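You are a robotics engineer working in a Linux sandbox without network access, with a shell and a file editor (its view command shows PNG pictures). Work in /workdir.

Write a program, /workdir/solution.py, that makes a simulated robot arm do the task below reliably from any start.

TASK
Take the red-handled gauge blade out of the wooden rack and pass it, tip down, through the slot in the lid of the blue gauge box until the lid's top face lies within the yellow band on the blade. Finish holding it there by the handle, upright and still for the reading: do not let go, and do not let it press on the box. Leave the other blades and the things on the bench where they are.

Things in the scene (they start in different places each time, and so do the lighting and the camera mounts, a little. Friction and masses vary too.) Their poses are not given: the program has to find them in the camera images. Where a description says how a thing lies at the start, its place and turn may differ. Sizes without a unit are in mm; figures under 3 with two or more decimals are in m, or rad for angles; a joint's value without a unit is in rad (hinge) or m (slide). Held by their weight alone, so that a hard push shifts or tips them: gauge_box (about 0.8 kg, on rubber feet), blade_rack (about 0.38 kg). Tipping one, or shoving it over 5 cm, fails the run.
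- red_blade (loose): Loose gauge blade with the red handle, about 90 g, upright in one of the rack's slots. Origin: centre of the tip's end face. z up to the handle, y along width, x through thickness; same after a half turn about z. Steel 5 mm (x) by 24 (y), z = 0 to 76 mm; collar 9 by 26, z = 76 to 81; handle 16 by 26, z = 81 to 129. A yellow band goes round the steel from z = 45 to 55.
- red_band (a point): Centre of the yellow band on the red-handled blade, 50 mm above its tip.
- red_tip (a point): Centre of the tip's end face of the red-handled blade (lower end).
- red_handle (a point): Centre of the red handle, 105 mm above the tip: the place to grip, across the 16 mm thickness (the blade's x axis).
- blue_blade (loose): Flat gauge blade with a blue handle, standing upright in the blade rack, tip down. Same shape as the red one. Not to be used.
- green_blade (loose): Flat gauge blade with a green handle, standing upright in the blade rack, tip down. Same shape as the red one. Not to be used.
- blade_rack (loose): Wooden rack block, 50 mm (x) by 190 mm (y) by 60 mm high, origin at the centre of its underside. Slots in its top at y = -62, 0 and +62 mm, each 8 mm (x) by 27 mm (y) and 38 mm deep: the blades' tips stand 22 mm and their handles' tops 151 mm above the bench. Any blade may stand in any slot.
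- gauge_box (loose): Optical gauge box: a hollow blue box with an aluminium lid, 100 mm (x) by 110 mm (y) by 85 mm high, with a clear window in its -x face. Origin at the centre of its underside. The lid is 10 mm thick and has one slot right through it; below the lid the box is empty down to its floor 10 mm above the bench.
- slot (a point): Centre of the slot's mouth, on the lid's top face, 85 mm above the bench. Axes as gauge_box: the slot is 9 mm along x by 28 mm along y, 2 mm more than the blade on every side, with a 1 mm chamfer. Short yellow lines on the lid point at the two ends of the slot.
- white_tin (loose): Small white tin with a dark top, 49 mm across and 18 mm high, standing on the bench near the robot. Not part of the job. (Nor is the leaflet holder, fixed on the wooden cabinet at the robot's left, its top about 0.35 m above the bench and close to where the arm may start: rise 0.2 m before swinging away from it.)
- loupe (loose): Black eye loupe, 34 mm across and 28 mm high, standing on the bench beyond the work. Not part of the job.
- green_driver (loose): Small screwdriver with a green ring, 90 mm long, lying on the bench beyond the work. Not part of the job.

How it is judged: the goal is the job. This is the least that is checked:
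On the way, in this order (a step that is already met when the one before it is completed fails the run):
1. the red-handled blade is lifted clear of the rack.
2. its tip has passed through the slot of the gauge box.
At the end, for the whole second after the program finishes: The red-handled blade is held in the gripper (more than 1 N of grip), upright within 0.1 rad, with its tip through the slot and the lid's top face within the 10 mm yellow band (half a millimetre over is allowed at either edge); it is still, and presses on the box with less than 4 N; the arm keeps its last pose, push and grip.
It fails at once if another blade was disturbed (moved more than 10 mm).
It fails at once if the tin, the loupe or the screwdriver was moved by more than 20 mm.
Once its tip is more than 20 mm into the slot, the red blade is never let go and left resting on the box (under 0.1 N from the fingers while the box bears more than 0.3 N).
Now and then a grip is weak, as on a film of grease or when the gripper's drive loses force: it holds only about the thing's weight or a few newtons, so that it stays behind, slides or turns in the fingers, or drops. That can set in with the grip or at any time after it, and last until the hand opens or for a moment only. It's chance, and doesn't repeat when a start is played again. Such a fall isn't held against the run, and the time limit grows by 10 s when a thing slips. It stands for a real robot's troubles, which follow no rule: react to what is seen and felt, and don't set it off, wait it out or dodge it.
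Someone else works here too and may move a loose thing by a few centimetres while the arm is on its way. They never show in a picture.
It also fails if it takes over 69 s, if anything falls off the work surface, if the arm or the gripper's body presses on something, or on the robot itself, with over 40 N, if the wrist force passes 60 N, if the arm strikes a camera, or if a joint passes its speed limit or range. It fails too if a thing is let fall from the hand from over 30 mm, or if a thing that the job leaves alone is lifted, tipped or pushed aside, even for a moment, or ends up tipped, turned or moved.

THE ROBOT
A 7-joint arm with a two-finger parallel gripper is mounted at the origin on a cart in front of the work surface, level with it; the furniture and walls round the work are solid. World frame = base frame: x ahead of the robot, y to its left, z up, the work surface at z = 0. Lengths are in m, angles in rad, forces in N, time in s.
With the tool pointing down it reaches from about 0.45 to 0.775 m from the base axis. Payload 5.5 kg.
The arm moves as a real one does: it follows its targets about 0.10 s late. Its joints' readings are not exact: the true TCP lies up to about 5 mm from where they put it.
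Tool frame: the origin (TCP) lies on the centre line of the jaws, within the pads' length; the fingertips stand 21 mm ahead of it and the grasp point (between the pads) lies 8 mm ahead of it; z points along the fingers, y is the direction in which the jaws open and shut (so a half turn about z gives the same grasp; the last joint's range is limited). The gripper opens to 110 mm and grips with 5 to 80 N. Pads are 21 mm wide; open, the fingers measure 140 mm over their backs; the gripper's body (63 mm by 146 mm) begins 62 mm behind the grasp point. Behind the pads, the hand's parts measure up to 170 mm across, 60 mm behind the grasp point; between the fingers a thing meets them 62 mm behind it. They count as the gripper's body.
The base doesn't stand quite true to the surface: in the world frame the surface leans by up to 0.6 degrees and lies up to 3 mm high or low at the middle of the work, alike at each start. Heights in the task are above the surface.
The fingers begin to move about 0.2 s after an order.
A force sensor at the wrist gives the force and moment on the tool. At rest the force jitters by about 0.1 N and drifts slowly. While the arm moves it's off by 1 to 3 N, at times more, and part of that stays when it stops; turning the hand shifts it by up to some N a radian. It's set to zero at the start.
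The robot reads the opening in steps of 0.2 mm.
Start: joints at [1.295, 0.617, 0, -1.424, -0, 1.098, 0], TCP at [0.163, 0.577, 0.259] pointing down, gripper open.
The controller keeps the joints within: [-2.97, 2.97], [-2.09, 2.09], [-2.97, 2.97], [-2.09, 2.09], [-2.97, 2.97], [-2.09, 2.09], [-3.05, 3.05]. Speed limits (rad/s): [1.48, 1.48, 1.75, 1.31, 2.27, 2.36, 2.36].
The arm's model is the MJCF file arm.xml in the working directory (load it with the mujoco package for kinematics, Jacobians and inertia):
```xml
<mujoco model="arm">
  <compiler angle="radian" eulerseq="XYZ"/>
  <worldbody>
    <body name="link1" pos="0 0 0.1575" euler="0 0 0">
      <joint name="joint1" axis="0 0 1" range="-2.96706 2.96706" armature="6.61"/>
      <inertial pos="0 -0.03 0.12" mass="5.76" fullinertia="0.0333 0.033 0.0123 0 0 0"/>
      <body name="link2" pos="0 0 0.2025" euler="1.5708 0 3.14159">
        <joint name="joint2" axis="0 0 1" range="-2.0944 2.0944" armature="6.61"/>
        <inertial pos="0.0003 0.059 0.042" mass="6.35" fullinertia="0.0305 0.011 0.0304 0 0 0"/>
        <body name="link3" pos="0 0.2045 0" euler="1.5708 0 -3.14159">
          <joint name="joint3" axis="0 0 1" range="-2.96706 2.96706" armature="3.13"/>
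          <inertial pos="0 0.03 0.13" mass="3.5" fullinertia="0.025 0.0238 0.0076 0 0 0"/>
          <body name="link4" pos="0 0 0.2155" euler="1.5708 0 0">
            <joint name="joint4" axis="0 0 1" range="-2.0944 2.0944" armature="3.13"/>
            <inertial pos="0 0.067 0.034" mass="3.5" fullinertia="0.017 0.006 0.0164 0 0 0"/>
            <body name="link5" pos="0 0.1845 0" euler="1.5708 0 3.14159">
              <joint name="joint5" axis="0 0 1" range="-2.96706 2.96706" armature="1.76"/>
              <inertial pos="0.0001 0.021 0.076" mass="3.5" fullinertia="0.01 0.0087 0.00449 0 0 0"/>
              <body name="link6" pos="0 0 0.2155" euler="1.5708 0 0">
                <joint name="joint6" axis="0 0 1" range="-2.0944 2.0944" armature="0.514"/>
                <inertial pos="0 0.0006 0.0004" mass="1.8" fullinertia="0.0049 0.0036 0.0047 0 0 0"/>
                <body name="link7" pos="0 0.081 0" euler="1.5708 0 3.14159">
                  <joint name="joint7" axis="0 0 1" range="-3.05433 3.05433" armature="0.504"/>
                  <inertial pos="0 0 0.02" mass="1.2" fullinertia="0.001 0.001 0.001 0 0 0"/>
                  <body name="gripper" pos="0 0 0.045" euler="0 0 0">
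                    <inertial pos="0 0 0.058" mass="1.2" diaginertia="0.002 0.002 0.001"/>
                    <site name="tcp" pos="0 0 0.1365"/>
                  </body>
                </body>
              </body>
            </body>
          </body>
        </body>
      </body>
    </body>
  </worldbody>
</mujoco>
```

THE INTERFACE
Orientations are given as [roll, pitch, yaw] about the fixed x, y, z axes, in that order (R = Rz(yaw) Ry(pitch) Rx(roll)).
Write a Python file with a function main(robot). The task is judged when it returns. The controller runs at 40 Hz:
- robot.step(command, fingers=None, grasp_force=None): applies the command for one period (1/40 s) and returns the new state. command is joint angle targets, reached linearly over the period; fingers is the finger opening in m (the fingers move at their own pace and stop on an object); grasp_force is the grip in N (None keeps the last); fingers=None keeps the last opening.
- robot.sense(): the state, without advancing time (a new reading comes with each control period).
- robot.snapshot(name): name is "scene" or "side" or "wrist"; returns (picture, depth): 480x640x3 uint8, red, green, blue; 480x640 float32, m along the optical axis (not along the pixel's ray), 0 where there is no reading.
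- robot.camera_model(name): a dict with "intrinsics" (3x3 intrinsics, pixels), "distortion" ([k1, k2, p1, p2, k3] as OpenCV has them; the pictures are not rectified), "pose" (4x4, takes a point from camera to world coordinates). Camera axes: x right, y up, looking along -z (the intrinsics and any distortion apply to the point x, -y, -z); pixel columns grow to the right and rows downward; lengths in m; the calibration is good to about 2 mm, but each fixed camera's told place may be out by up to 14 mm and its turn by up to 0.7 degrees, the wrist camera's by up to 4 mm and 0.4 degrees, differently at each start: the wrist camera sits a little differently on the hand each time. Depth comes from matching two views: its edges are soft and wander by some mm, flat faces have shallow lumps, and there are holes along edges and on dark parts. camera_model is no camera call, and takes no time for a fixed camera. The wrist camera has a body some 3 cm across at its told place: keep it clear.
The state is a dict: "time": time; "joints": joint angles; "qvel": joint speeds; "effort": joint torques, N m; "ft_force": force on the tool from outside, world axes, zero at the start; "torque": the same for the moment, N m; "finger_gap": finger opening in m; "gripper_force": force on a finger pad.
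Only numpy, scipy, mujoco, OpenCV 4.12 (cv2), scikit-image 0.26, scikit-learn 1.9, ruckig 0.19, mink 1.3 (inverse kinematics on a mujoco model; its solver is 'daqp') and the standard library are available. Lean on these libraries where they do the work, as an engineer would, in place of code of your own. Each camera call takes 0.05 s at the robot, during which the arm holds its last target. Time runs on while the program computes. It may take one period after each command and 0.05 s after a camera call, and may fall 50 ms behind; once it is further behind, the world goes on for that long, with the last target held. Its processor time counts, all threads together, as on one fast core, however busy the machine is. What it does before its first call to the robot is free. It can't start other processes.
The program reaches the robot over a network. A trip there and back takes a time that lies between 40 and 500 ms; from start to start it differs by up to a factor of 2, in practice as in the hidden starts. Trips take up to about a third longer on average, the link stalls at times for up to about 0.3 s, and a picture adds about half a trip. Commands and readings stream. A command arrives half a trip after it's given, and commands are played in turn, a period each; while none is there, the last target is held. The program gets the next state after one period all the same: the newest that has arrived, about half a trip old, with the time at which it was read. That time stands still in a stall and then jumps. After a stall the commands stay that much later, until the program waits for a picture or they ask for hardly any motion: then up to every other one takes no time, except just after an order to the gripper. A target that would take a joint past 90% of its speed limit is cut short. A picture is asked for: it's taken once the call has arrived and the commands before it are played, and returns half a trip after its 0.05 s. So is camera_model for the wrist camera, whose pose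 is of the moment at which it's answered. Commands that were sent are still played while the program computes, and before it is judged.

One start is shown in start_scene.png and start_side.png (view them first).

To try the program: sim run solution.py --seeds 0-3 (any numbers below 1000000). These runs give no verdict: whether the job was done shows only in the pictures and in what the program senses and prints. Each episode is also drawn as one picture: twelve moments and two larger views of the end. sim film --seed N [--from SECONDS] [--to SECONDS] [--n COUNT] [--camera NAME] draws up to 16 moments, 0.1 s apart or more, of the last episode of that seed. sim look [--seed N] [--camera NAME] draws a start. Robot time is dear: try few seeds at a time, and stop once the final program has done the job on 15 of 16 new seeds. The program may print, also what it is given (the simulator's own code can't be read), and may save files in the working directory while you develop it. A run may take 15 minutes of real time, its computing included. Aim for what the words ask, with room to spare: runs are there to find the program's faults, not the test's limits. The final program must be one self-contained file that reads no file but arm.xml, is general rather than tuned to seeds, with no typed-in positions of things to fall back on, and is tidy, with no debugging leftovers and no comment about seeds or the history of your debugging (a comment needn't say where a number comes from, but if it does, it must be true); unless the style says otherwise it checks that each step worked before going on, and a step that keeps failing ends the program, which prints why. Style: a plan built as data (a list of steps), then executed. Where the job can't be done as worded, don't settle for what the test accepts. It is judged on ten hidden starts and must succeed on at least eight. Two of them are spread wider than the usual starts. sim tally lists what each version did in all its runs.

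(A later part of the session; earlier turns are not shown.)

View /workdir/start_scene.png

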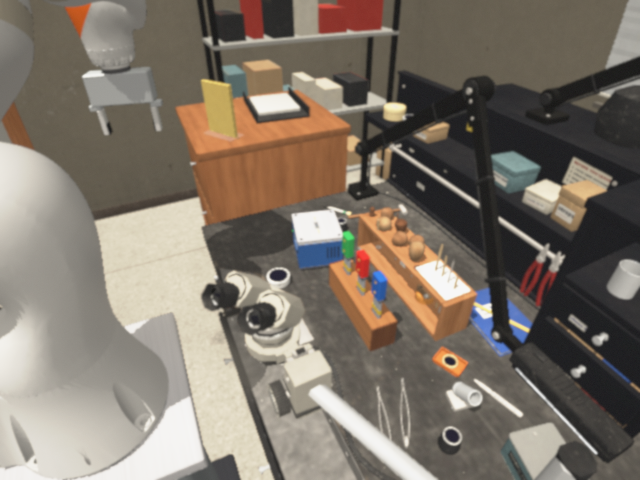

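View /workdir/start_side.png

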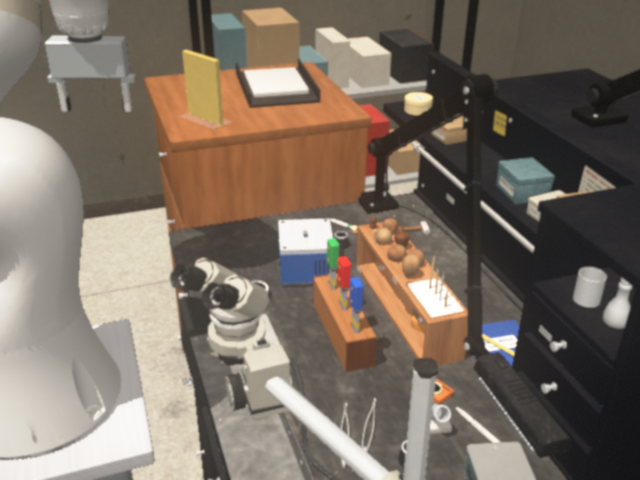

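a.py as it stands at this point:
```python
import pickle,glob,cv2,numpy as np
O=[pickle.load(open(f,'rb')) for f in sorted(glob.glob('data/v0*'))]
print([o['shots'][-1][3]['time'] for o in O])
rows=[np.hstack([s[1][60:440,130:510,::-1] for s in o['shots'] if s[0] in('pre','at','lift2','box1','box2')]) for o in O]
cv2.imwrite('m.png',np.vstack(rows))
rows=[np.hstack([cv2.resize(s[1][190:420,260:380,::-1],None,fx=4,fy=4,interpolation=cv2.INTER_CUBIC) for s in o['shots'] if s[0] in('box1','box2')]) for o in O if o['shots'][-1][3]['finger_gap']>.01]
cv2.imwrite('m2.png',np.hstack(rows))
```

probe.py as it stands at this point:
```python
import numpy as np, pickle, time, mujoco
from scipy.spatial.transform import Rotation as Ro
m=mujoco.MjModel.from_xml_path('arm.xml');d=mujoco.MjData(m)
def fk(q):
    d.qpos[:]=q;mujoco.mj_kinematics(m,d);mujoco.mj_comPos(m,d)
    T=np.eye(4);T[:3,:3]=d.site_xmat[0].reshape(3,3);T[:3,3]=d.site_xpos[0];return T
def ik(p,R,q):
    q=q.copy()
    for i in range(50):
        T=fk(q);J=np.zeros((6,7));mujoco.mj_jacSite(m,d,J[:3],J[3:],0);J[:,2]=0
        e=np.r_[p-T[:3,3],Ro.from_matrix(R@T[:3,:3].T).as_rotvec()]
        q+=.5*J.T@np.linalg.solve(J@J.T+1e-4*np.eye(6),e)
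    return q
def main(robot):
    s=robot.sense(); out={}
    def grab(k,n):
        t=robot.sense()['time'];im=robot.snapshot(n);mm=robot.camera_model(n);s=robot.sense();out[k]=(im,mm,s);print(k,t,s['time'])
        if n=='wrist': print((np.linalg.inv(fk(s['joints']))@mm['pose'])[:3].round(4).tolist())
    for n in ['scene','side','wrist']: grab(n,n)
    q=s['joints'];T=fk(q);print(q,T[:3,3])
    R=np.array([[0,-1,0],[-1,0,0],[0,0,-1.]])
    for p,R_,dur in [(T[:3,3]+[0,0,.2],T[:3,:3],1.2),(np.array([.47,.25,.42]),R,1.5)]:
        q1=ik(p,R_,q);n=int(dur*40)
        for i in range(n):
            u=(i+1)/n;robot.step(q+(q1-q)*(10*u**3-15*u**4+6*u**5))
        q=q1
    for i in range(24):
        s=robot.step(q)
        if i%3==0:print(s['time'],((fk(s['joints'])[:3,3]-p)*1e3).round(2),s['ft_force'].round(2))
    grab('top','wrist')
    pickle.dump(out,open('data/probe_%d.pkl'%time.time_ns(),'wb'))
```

```bash
cd /workdir; cat > percep.py <<'E'
from dataclasses import dataclass
import cv2
import numpy as np
from scipy import ndimage
from scipy.optimize import least_squares
from scipy.spatial.transform import Rotation
from skimage import measure

MM = 1e-3

# The things, in their own frames.
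HANDLE_CENTRE = np.array([0, 0, 105]) * MM
HANDLE_HALF = np.array([8, 13, 24]) * MM
HANDLE_ROUNDING = 2.5 * MM
BLADE_LENGTH = 129 * MM
STEEL_HALF_WIDTH = 12 * MM
BAND_HEIGHT = 50 * MM
RACK_HEIGHT = 60 * MM
RACK_SIZE = np.array([50, 190]) * MM
RACK_SLOT_DEPTH = 38 * MM
LID_HEIGHT = 85 * MM
LID_SIZE = np.array([100, 110]) * MM

# The hand.
PAD_HALF_WIDTH = 10.5 * MM
FINGERTIP = 21 * MM
GRASP_POINT = 8 * MM

WORK_AREA = np.array([[0.32, -0.30], [0.68, 0.48]])   # the part of the bench that is searched


# ---------------------------------------------------------------- geometry

def pose(position=(0, 0, 0), ypr=(0, 0, 0)):
    """4x4 pose from a position and yaw, pitch, roll."""
    result = np.eye(4)
    result[:3, :3] = Rotation.from_euler("ZYX", ypr).as_matrix()
    result[:3, 3] = position
    return result


def angles(frame):
    return Rotation.from_matrix(frame[:3, :3]).as_euler("ZYX")


def apply(frame, points):
    return np.asarray(points) @ frame[:3, :3].T + frame[:3, 3]


def inverse(frame):
    return np.linalg.inv(frame)


def lean(frame):
    """Angle between a frame's z axis and the vertical."""
    return np.arccos(np.clip(frame[2, 2], -1, 1))


def half_turn_range(yaw):
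    return (yaw + np.pi / 2) % np.pi - np.pi / 2


# -------------------------------------------------------------- perception

class Lens:
    """Pixels to rays and back, in camera axes (x right, y up, looking along -z)."""

    FLIP = np.array([1.0, -1.0, -1.0])

    def __init__(self, model):
        self.matrix = np.array(model["intrinsics"], float)
        self.distortion = np.array(model["distortion"], float)
        grid = np.dstack(np.meshgrid(np.arange(640.0), np.arange(480.0)))
        self.grid = self.rays(grid).reshape(480, 640, 3).astype(np.float32)

    def rays(self, pixels):
        flat = cv2.undistortPoints(np.reshape(pixels, (-1, 1, 2)), self.matrix, self.distortion)[:, 0]
        return np.c_[flat, np.ones(len(flat))] * self.FLIP

    def pixels(self, points):
        points = np.reshape(points, (-1, 3)) * self.FLIP
        return cv2.projectPoints(points, np.zeros(3), np.zeros(3), self.matrix, self.distortion)[0][:, 0]


class View:
    """One wrist picture, with its points in the world frame."""

    def __init__(self, picture, depth, lens, hand, mount):
        self.picture, self.depth, self.lens, self.hand = picture, depth, lens, hand
        self.camera = hand @ mount
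        self.eye = self.camera[:3, 3]
        self.points = cv2.transform(lens.grid * depth[..., None], self.camera[:3])
        self.valid = depth > 0
        self.hue, self.saturation, self.value = cv2.split(cv2.cvtColor(picture, cv2.COLOR_RGB2HSV))
        x, y = self.points[..., 0], self.points[..., 1]
        (x0, y0), (x1, y1) = WORK_AREA
        self.on_bench = self.valid & (x > x0) & (x < x1) & (y > y0) & (y < y1)

    def project(self, points):
        return self.lens.pixels(apply(inverse(self.camera), points))

    def rays(self, pixels):
        rays = self.lens.rays(pixels) @ self.camera[:3, :3].T
        return rays / np.linalg.norm(rays, axis=1, keepdims=True)

    def sample(self, image, pixels, order=1):
        return ndimage.map_coordinates(image, [pixels[..., 1], pixels[..., 0]], order=order, mode="nearest")

    def level(self, height, tolerance):
        return self.on_bench & (np.abs(self.points[..., 2] - height) < tolerance)

    def footprint(self, mask, height):
        """Smallest rectangle round a level face: centre, (short, long) size, yaw with y along the long side."""
        hull = cv2.convexHull(cv2.findNonZero(mask.astype(np.uint8))).astype(float)
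        rays = self.rays(hull)
        outline = self.eye + rays * (height - self.eye[2]) / rays[:, 2:]
        centre, size, degrees = cv2.minAreaRect(outline[:, :2].astype(np.float32))
        yaw = np.radians(degrees) + (np.pi / 2 if size[0] > size[1] else 0)
        return np.r_[centre, height], np.sort(size), half_turn_range(yaw)


def patches(mask, least, gap=3):
    """Connected parts of a mask, largest first, bridging holes narrower than `gap` pixels."""
    closed = cv2.morphologyEx(mask.astype(np.uint8), cv2.MORPH_CLOSE, np.ones((gap, gap), np.uint8))
    _, labels, stats, _ = cv2.connectedComponentsWithStats(closed)
    areas = stats[1:, cv2.CC_STAT_AREA]
    return [(labels == k + 1) & mask for k in np.argsort(-areas)[:6] if areas[k] >= least]


def shrink(mask, pixels):
    return cv2.erode(mask.astype(np.uint8), np.ones((2 * pixels + 1,) * 2, np.uint8)) > 0


def thin(points, most):
    return points[::max(1, len(points) // most)].astype(float)


def refine(guess, residuals, pivot=(0, 0, 0)):
    """Robust pose fit. `residuals(pose, change)` is in units of the expected error;
    `change` is a shift (m) and a turn (rad) about `pivot`, in the guess's own axes."""
    def moved(change):
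        step = np.eye(4)
        step[:3, :3] = Rotation.from_rotvec(change[3:]).as_matrix()
        step[:3, 3] = change[:3] + pivot - step[:3, :3] @ pivot
        return guess @ step

    scale = np.repeat([MM, 0.02], 3)
    fit = least_squares(lambda x: residuals(moved(x * scale), x * scale), np.zeros(6),
                        loss="soft_l1", diff_step=None, max_nfev=25, xtol=1e-3, ftol=1e-4)
    return moved(fit.x * scale)


def mount_error(lens, depth, mount):
    """How far the open fingers appear from their known place in the tool frame, or None."""
    near = shrink((depth > 0) & (depth < 0.19), 1)
    x, y, z = apply(mount, lens.grid[near] * depth[near][:, None]).T
    fingers = (np.abs(y) > 40 * MM) & (np.abs(y) < 80 * MM) & (np.abs(z) < 30 * MM) & (np.abs(x) < 20 * MM)
    if fingers.sum() < 1000:
        return None
    front = np.percentile(x[fingers], 15)
    pads = fingers & (np.abs(x - front - PAD_HALF_WIDTH) < 4 * MM) & (z > 2 * MM)
    left, right = pads & (y > 0), pads & (y < 0)
    if min(left.sum(), right.sum()) < 30:
        return None
    middle = (np.median(y[left]) + np.median(y[right])) / 2
    faces = fingers & (np.abs(np.abs(y - middle) - 64 * MM) < 3 * MM)
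    front = np.median(x[faces])
    end = np.percentile(z[faces & (np.abs(x - front) < 1.5 * MM)], 99.5)
    return np.array([front + PAD_HALF_WIDTH, middle, end - FINGERTIP])


def red_patch(view):
    """Mask of the red handle, or None."""
    red = ((view.hue < 6) | (view.hue > 172)) & (view.saturation > 120) & (view.value > 30)
    for patch in patches(red, 60):
        if (patch & view.on_bench).sum() > 0.5 * patch.sum():
            return patch
    return None


def rack_yaw(view, near):
    """Yaw of the rack whose top face lies round the point `near`, or None."""
    wood = (view.hue >= 6) & (view.hue < 28) & (view.saturation > 60)
    close = np.hypot(view.points[..., 0] - near[0], view.points[..., 1] - near[1]) < RACK_SIZE[1]
    for patch in patches(wood & close & view.level(near[2], 6 * MM), 300):
        centre, size, yaw = view.footprint(patch, np.median(view.points[patch][:, 2]))
        across = apply(inverse(pose(centre, (yaw, 0, 0))), near)[0]
        if abs(size[0] - RACK_SIZE[0]) < 12 * MM and size[1] > 1.6 * size[0] and abs(across) < 15 * MM:
            return yaw
    return None


def find_standing_blade(view):
    """Rough pose of the red blade standing in the rack, or None."""
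    patch = red_patch(view)
    if patch is None:
        return None
    points = view.points[shrink(patch, 1) & view.on_bench]
    if len(points) < 20:
        return None
    top = np.percentile(points[:, 2], 85)
    if abs(top - (RACK_HEIGHT - RACK_SLOT_DEPTH + BLADE_LENGTH)) > 15 * MM:
        return None
    tip = np.median(points[points[:, 2] > top - 3 * MM], axis=0) - [0, 0, BLADE_LENGTH]
    yaw = rack_yaw(view, tip + [0, 0, RACK_SLOT_DEPTH])
    return None if yaw is None else pose(tip, (yaw, 0, 0))


def handle_distance(points):
    """Signed distance from the handle's surface of points given in the blade frame."""
    beyond = np.abs(points - HANDLE_CENTRE) - (HANDLE_HALF - HANDLE_ROUNDING)
    return np.linalg.norm(np.maximum(beyond, 0), axis=-1) + np.minimum(beyond.max(axis=-1), 0) - HANDLE_ROUNDING


def band_pixel(view, expected):
    """Centre of the yellow band's near edge face, if it shows in full near the point `expected`."""
    yellow = (view.hue > 18) & (view.hue < 35) & (view.saturation > 110) & (view.value > 35)
    core = cv2.morphologyEx(yellow.astype(np.uint8), cv2.MORPH_OPEN, np.ones((3, 5), np.uint8))
    _, _, stats, centres = cv2.connectedComponentsWithStats(core)
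    centre, low, high = view.project(expected + np.outer([0, -5, 5], [0, 0, MM]))
    for stat, found in zip(stats[1:], centres[1:]):
        whole = abs(stat[cv2.CC_STAT_HEIGHT] - abs(high[1] - low[1])) < 2
        if whole and np.linalg.norm(found - centre) < 10:
            return found
    return None


def fit_blade(view, guess, held):
    """Pose of the red blade from its handle's depth and outline and from its band, or None.
    The guess gives the yaw and, if the blade is held, the plane of the pads."""
    patch = red_patch(view)
    if patch is None:
        return None
    surface = thin(view.points[shrink(patch, 3) & view.valid], 150)
    if len(surface) < 30:
        return None
    outline = thin(max(measure.find_contours(cv2.blur(patch.astype(np.float32), (3, 3)), 0.5), key=len), 80)[:, ::-1]
    nearest = ndimage.minimum_filter(np.where(view.valid & ~patch, view.depth, np.inf), 7)
    outline = outline[view.sample(nearest, outline, 0) > view.depth[patch & view.valid].min() - 5 * MM]
    reach = np.linalg.norm(surface - view.eye, axis=1)
    along = np.arange(reach.min() - 10 * MM, reach.max() + 20 * MM, 1.5 * MM)
    grazing = view.eye + view.rays(outline)[:, None] * along[:, None]
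    band = np.array([0, np.sign(apply(inverse(guess), view.eye)[1]) * STEEL_HALF_WIDTH, BAND_HEIGHT])
    spread = np.array([0.3, 0.005, 0.005] if held else [0.05, 0.02, 0.01])

    def residuals(blade, change):
        local = inverse(blade)
        parts = [handle_distance(apply(local, surface)) / (2 * MM),
                 handle_distance(apply(local, grazing)).min(axis=1) / MM,
                 (Rotation.from_matrix(guess[:3, :3].T @ blade[:3, :3]).as_rotvec()) / spread]
        if seen is not None:
            parts.append((view.project(apply(blade, band))[0] - seen) / 0.4)
        return np.concatenate(parts)

    seen = None
    blade = refine(guess, residuals, HANDLE_CENTRE)
    seen = band_pixel(view, apply(blade, band))
    if seen is not None:
        blade = refine(blade, residuals, HANDLE_CENTRE)
    misfit = np.median(np.abs(handle_distance(apply(inverse(blade), surface))))
    fit_blade.info = (seen, misfit, len(outline))
    return blade if misfit < 1.5 * MM else None


def lid_outline():
    """Points along the lid's four edges and their outward normals, in the slot's frame."""
    points, normals = [], []
    for axis in (0, 1):
        for side in (-1, 1):
            normal = side * np.eye(3)[axis]
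            along = np.linspace(-0.45, 0.45, 24) * LID_SIZE[1 - axis]
            points.append(normal * LID_SIZE[axis] / 2 + np.outer(along, np.eye(3)[1 - axis]))
            normals.append(np.tile(normal, (len(along), 1)))
    return np.vstack(points), np.vstack(normals)


def fit_lid(view, guess, surface):
    """Fit the lid's rectangle to the picture's edges. Returns the pose and the share of each side that matches."""
    outline, outward = lid_outline()
    brightness = cv2.GaussianBlur(view.picture[..., 0].astype(np.float32), (0, 0), 0.6)
    lid = guess
    for reach in (6, 2.5):
        pixels = view.project(apply(lid, outline))
        tangents = view.project(apply(lid, outline + np.cross([0, 0, MM], outward))) - pixels
        normals = np.c_[-tangents[:, 1], tangents[:, 0]] / np.linalg.norm(tangents, axis=1, keepdims=True)
        offsets = np.arange(-reach, reach + 0.01, 0.25)
        scan = pixels[:, None] + offsets[:, None] * normals[:, None]
        fall = view.sample(brightness, scan - 0.7 * normals[:, None]) - view.sample(brightness, scan + 0.7 * normals[:, None])
        edges = pixels + offsets[fall.argmax(axis=1), None] * normals
        clear = fall.max(axis=1) > 10

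        def misses(frame):
            return ((view.project(apply(frame, outline)) - edges) * normals).sum(axis=1)

        lid = refine(lid, lambda frame, _: np.r_[misses(frame)[clear] / 0.3, apply(inverse(frame), surface)[:, 2] / (2 * MM)])
    return lid, (clear & (np.abs(misses(lid)) < 0.8)).reshape(4, -1).mean(axis=1)


def find_slot(view):
    """Pose of the slot's mouth, which is the centre of the lid's top face, or None."""
    grey = view.saturation < 70
    for patch in patches(grey & view.level(LID_HEIGHT, 12 * MM), 1500):
        height = np.median(view.points[patch][:, 2])
        face = patches(patch & view.level(height, 4 * MM), 1500)
        if not face:
            continue
        centre, size, yaw = view.footprint(face[0], height)
        if np.abs(size - LID_SIZE).max() > 12 * MM:
            continue
        surface = thin(view.points[shrink(face[0], 1)], 150)
        fits = [fit_lid(view, pose(centre, (half_turn_range(yaw + turn), 0, 0)), surface) for turn in (0, np.pi / 2)]
        lid, matched = max(fits, key=lambda fit: fit[1].sum())
        find_slot.info = (size, [f[1] for f in fits], height)
        if matched.mean() > 0.55 and matched.min() > 0.1 and lean(lid) < 0.06:
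            return lid
    return None
E
cat > a.py <<'E'
import pickle,glob,cv2,numpy as np,time
from percep import *
from probe import fk
np.set_printoptions(linewidth=200,precision=2,suppress=True)
O=[pickle.load(open(f,'rb')) for f in sorted(glob.glob('data/v0*'))]
L=Lens(O[0]['cam']);DOWN=np.eye(4);DOWN[:3,:3]=[[0,-1,0],[-1,0,0],[0,0,-1]]
def f(T): return 'None' if T is None else '%s %s'%(T[:3,3]*1e3,angles(T)*1e3)
X0=None
for p in sorted(glob.glob('data/probe*')):
    o=pickle.load(open(p,'rb'));(rgb,d),m,s=o['top'];H=fk(s['joints']);X0=inverse(H)@m['pose'];e=mount_error(L,d,X0);X=X0.copy();X[:3,3]-=e
    v=View(rgb,d,L,H,X);print(e*1e3,f(find_standing_blade(v)),'|',f(find_slot(v)))
crops=[]
for o in O:
    e=mount_error(L,o['shots'][0][2],X0);X=X0.copy();X[:3,3]-=e;print('==',e*1e3)
    for n,rgb,d,s in o['shots'][1:]:
        t=time.process_time();H=fk(s['joints']);v=View(rgb,d,L,H,X);b=None;fit_blade.info=None
        if n in('survey','pre','pre2','at'):
            g=find_standing_blade(v);b=None if g is None else fit_blade(v,g,False);print(n,f(g),'->',f(b),fit_blade.info,round(time.process_time()-t,2))
        elif s['finger_gap']>.01:
            g=H@DOWN@pose([0,0,-.113]);b=fit_blade(v,g,True);print(n,f(None if b is None else inverse(H@DOWN)@b),fit_blade.info,round(time.process_time()-t,2))
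        l=None
        if n[:3] in('box','sur'):
            t=time.process_time();find_slot.info=None;l=find_slot(v);print('   lid',f(l),find_slot.info,round(time.process_time()-t,2))
        if n in('box0','box2'):
            k=8;im=cv2.resize(rgb[190:300,295:350,::-1],None,fx=k,fy=k,interpolation=cv2.INTER_CUBIC)
            def dr(P,c):
                for u in v.project(P):cv2.circle(im,tuple(((u-[295,190]+.5)*k).astype(int)),2,c,-1)
            if b is not None: dr(apply(b,np.array([[sx*2.5,12,z] for sx in(-1,1) for z in(0,45,55,76)])*1e-3),(255,0,255))
            if l is not None: dr(apply(l,np.array([[sx*5.5,sy*15,0] for sx in(-1,1) for sy in(-1,1)])*1e-3),(0,255,0))
            crops.append(im)
cv2.imwrite('m.png',np.vstack([np.hstack(crops[:4]),np.hstack(crops[4:])]))
for s in O[3]['log'][330:460:4]: print(s['time'],round(s['finger_gap']*1e3,1),round(s['gripper_force'],2),s['ft_force'],round(fk(s['joints'])[2,3],4))
E
python a.py
```

View /workdir/m.png

```text
[ 1.24  0.1  -3.06] [450.64  25.21  20.28] [517.   0.   0.] | [466.58 331.63  85.35] [96.09 13.98  2.87]
[ 2.14  0.86 -2.16] [421.44 320.59  20.51] [-507.39    0.      0.  ] | None
[-0.94  1.3  -4.23] [440.26 364.09  19.63] [688.14   0.     0.  ] | [471.78 -50.14  82.52] [-78.84   4.27  -8.18]
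[ 0.94  4.19 -2.61] [452.78  67.33  19.72] [113.62   0.     0.  ] | [416.9  246.29  84.1 ] [ 73.49  23.78 -17.5 ]
[-1.26  1.39 -0.19] [491.26 204.85  18.5 ] [-166.38    0.      0.  ] | None
[-3.65  0.43 -1.37] [469.48 374.16  20.56] [-94.39   0.     0.  ] | None
== [ 0.93  4.12 -3.02]
survey [451.73  66.93  18.43] [111.69   0.     0.  ] -> [448.09  62.    18.7 ] [ 72.62  32.39 -19.02] (None, np.float64(0.00045650216338738924), 103) 0.12
   lid [415.64 246.05  83.12] [74.81 20.79 -3.78] (array([0.1 , 0.11]), [array([1., 1., 1., 1.]), array([1.  , 0.04, 1.  , 1.  ])], np.float32(0.08275841)) 0.04
pre [450.77  68.64  18.34] [110.48   0.     0.  ] -> [449.56  66.59  18.39] [109.24  10.75  -0.34] (array([310.5, 219.5]), np.float64(0.00030953137943149365), 92) 0.07
pre2 [450.88  69.36  18.45] [111.36   0.     0.  ] -> [450.43  66.83  18.39] [110.81   5.37  -2.31] (array([311., 237.]), np.float64(0.0003147734080119545), 117) 0.07
at [451.3   70.04  18.62] [114.77   0.     0.  ] -> [450.6   67.43  18.66] [114.59   6.76   1.42] (array([309., 263.]), np.float64(0.0003261358138039812), 83) 0.07
grip [  -0.2    -2.84 -119.48] [0.27 3.33 1.73] (array([308.5, 263. ]), np.float64(0.00029541657073763874), 84) 0.06
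lift [  -0.19   -2.81 -119.46] [0.25 3.29 1.6 ] (array([308.5, 263. ]), np.float64(0.00035566253163812336), 84) 0.06
lift2 [  -0.2    -2.63 -119.4 ] [0.4  3.36 4.28] (array([308.5, 263. ]), np.float64(0.0002590073935753105), 85) 0.06
box0 [  -0.01   -2.69 -119.39] [0.39 1.98 3.68] (array([308.77, 263.09]), np.float64(0.0003192009883958677), 84) 0.06
   lid [417.42 248.39  84.07] [ 71.62   6.04 -15.9 ] (array([0.1 , 0.11]), [array([1.  , 1.  , 0.92, 1.  ]), array([0.96, 0.12, 0.04, 0.  ])], np.float32(0.083167404)) 0.03
box1 [  -0.01   -2.78 -119.43] [0.26 1.82 3.  ] (array([308.77, 263.09]), np.float64(0.0003221946715872173), 85) 0.07
   lid [417.71 249.04  84.21] [ 73.27   7.2  -17.09] (array([0.1 , 0.11]), [array([1.  , 1.  , 0.58, 1.  ]), array([1.  , 0.17, 0.71, 0.83])], np.float32(0.08332583)) 0.04
box2 [  -0.05   -2.75 -119.43] [0.53 2.02 3.76] (array([308.7 , 263.09]), np.float64(0.00029331893114572486), 85) 0.06
   lid [417.72 249.43  84.25] [74.75 -3.19 -7.58] (array([0.1 , 0.11]), [array([1.  , 1.  , 0.17, 0.96]), array([0.96, 0.12, 0.  , 1.  ])], np.float32(0.08343463)) 0.04
== [-0.93  1.29 -4.57]
survey [438.92 363.45  19.01] [691.43   0.     0.  ] -> [441.41 363.78  19.19] [651.58 -15.19 -16.22] (None, np.float64(0.0004943026945894138), 139) 0.05
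   lid [470.72 -50.06  81.81] [-80.97   9.59  -8.84] (array([0.1 , 0.11]), [array([1., 1., 1., 1.]), array([0.67, 1.  , 0.38, 0.17])], np.float32(0.08134783)) 0.03
pre [442.33 367.41  20.49] [696.55   0.     0.  ] -> [442.64 365.96  20.58] [697.57   4.49   3.91] (array([322. , 215.5]), np.float64(0.0003771178060283237), 93) 0.08
pre2 [442.26 367.64  20.67] [693.73   0.     0.  ] -> [442.9  365.95  20.78] [694.03   5.1    1.25] (array([314.91, 229.05]), np.float64(0.00027779573870328816), 116) 0.08
at [442.21 368.51  20.79] [694.87   0.     0.  ] -> [442.66 366.89  20.86] [695.27   5.42   7.5 ] (array([314.14, 253.25]), np.float64(0.00031169331801230837), 82) 0.09
grip [   0.05    1.33 -121.93] [ 0.13  1.12 11.43] (array([314., 253.]), np.float64(0.0003285310342801052), 83) 0.07
lift [   0.04    1.22 -121.92] [0.24 1.4  9.79] (array([314., 253.]), np.float64(0.0003215003062429257), 83) 0.07
lift2 [   0.01    1.32 -121.84] [ 0.41  1.58 10.99] (array([313.93, 253.04]), np.float64(0.00030561831083714694), 83) 0.07
box0 [  -0.12    1.39 -121.92] [ 0.41  2.61 11.84] (array([313.73, 252.96]), np.float64(0.00029943730316950865), 83) 0.07
   lid [454.61 -26.39  81.12] [-80.73  19.3  -10.29] (array([0.1 , 0.11]), [array([0.96, 1.  , 0.92, 1.  ]), array([0.  , 1.  , 0.96, 0.96])], np.float32(0.0804189)) 0.04
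box1 [  -0.1     1.21 -121.98] [ 0.44  2.45 10.29] (array([313.77, 253.09]), np.float64(0.00027580732753705334), 84) 0.07
   lid [455.2  -26.22  81.26] [-81.08  19.23  -2.48] (array([0.1 , 0.11]), [array([1.  , 0.96, 0.92, 1.  ]), array([0.  , 0.42, 0.92, 1.  ])], np.float32(0.08058065)) 0.04
box2 [  -0.1     0.91 -121.86] [0.44 2.51 5.95] (array([313.77, 253.09]), np.float64(0.000303530707381202), 83) 0.06
   lid [455.47 -26.11  81.25] [-80.65  16.14  -1.52] (array([0.1 , 0.11]), [array([0.96, 1.  , 0.83, 1.  ]), array([0.62, 0.04, 1.  , 0.  ])], np.float32(0.080677204)) 0.04
== [ 1.23  0.01 -4.07]
survey [449.55  24.27  19.19] [533.13   0.     0.  ] -> [447.54  16.28  19.5 ] [530.66  37.36 -27.64] (None, np.float64(0.0004918824876810946), 119) 0.06
   lid [465.32 331.47  84.06] [95.23 10.98 10.69] (array([0.1 , 0.11]), [array([1., 1., 1., 1.]), array([0.96, 0.12, 0.  , 1.  ])], np.float32(0.083302945)) 0.04
pre [448.36  24.57  18.1 ] [531.48   0.     0.  ] -> [448.01  22.74  18.15] [531.32   9.74   2.42] (array([317.5, 215. ]), np.float64(0.00036438885677861094), 93) 0.07
pre2 [448.67  25.33  18.11] [534.5   0.    0. ] -> [448.37  22.64  18.24] [532.61  12.62  -1.48] (array([317.09, 232.05]), np.float64(0.0002894237899684752), 116) 0.09
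at [448.95  26.05  18.08] [530.47   0.     0.  ] -> [448.44  23.52  18.2 ] [530.01  13.02   7.2 ] (array([317.07, 257.04]), np.float64(0.00031990970843619486), 83) 0.07
grip [  -0.24   -0.11 -123.86] [0.6  2.21 5.84] (array([316., 257.]), np.float64(0.0003101768009351525), 81) 0.07
lift [  -0.23   -0.13 -123.73] [0.63 2.22 4.65] (array([316., 257.]), np.float64(0.00026785421579660377), 81) 0.06
lift2 [  -0.23    0.01 -123.8 ] [0.57 2.3  6.43] (array([316., 257.]), np.float64(0.00037877592502226195), 81) 0.09
box0 [   0.1    -0.41 -123.92] [ 0.25 -0.15  1.81] (array([316.5, 257. ]), np.float64(0.00035530065982821183), 81) 0.07
   lid None None 0.01
box1 [  -0.24    0.13 -123.81] [0.48 2.38 8.23] (array([316., 257.]), np.float64(0.0002706318730964943), 81) 0.07
   lid None None 0.0
box2 [  -0.23   -0.04 -123.75] [0.71 2.26 6.08] (array([316., 257.]), np.float64(0.00033454440165394663), 81) 0.06
   lid None None 0.0
== [ 2.17  0.8  -2.09]
survey [420.51 320.02  20.1 ] [-498.33    0.      0.  ] -> [420.6  320.24  20.12] [-498.44   -3.09    1.51] (None, np.float64(0.0005327538556704815), 125) 0.04
   lid None (array([0.1 , 0.11]), [array([1.  , 1.  , 1.  , 0.96]), array([0.42, 0.96, 1.  , 0.5 ])], np.float32(0.082417846)) 0.03
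pre [422.14 323.4   20.89] [-501.08    0.      0.  ] -> [420.19 321.71  20.93] [-502.13    8.65   -6.63] (array([316.61, 215.55]), np.float64(0.0003211517170934098), 93) 0.06
pre2 [422.18 323.84  20.99] [-498.29    0.      0.  ] -> [420.78 321.55  20.94] [-501.33    2.01   -5.94] (array([316., 234.]), np.float64(0.00035856278801448286), 116) 0.08
at [422.47 324.65  20.99] [-500.73    0.      0.  ] -> [420.7  322.28  21.05] [-500.47    3.85   -2.08] (array([314., 259.]), np.float64(0.00031858628957480797), 82) 0.06
grip [   0.2    -0.66 -121.  ] [-0.24 -1.   -6.29] (array([315.13, 259.07]), np.float64(0.000313561511638933), 82) 0.08
   lid [463.27 -32.31  81.93] [-278.72    9.97   -8.21] (array([0.1 , 0.11]), [array([1., 1., 1., 1.]), array([0.12, 0.96, 1.  , 0.  ])], np.float32(0.081492424)) 0.03
   lid [463.52 -32.08  82.05] [-278.64    8.51   -9.12] (array([0.1 , 0.11]), [array([1., 1., 1., 1.]), array([0.  , 1.  , 0.96, 0.54])], np.float32(0.08152732)) 0.04
   lid [480.13 -40.39  81.78] [-277.15  -20.26    0.51] (array([0.1 , 0.11]), [array([1.  , 1.  , 0.38, 1.  ]), array([0.17, 1.  , 0.96, 0.79])], np.float32(0.08143002)) 0.04
8.8917 20.9 0.0 [-0.15 -0.01  0.02] 0.1421
8.9917 15.9 24.96 [-0.01 -0.25  0.82] 0.1421
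9.0833 15.9 24.96 [ 0.24 -0.17  0.62] 0.1421
9.1917 15.9 2.7 [ 0.29 -0.33  0.32] 0.1421
9.2917 15.9 2.31 [ 0.21 -0.38  0.04] 0.1421
9.3917 15.9 2.31 [ 0.45 -0.3   0.22] 0.1421
9.4833 15.9 2.3 [ 0.   -0.14  0.22] 0.1421
9.5833 15.9 2.3 [ 0.39 -0.26  0.12] 0.1421
9.6167 15.9 2.3 [ 0.22 -0.25  0.03] 0.1421
9.7917 15.9 2.3 [ 0.25 -0.27  0.37] 0.1421
9.8917 15.9 2.3 [ 0.17 -0.17  0.08] 0.1421
9.9917 15.9 2.3 [ 0.22 -0.18  0.14] 0.1421
10.2167 15.9 2.3 [ 0.16 -0.23  0.16] 0.1421
10.3167 15.9 2.3 [ 0.29 -0.18 -0.92] 0.1422
10.4083 15.9 2.3 [ 0.07 -0.19 -1.15] 0.1437
10.5167 15.9 2.3 [ 0.34  0.01 -0.89] 0.1498
10.6167 15.9 2.3 [ 0.2  -0.03 -0.51] 0.1575
10.7167 15.9 2.31 [ 0.23  0.42 -0.29] 0.1655
10.8167 15.7 2.23 [ 0.09 -0.57 -0.11] 0.1734
10.9167 2.1 0.0 [-0.12 -0.26  0.44] 0.1815
11.0167 0.5 0.0 [-0.3  -0.12  0.49] 0.1894
11.1083 0.5 0.0 [-0.47  0.09  1.35] 0.1952
11.2167 0.5 0.0 [-0.13  0.17  0.52] 0.1978
11.3083 0.5 0.0 [-0.04 -0.23  0.43] 0.1981
11.5333 0.5 0.0 [-0.06 -0.18 -0.05] 0.1981
11.6333 0.5 0.0 [-0.18 -0.11 -0.27] 0.1981
11.725 0.5 0.0 [ 0.09 -0.14 -0.67] 0.199
11.825 0.5 0.0 [-0.14 -0.55 -1.66] 0.2042
11.925 0.5 0.0 [ 0.03 -0.15 -1.46] 0.2167
12.0333 0.5 0.0 [ 0.03 -0.22 -0.66] 0.2375
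12.125 0.5 0.0 [ 0.47 -0.23 -0.23] 0.2575
12.2333 0.5 0.0 [ 1.04 -0.76  1.81] 0.2786
12.3333 0.5 0.0 [ 0.35 -0.06  1.88] 0.2914
```

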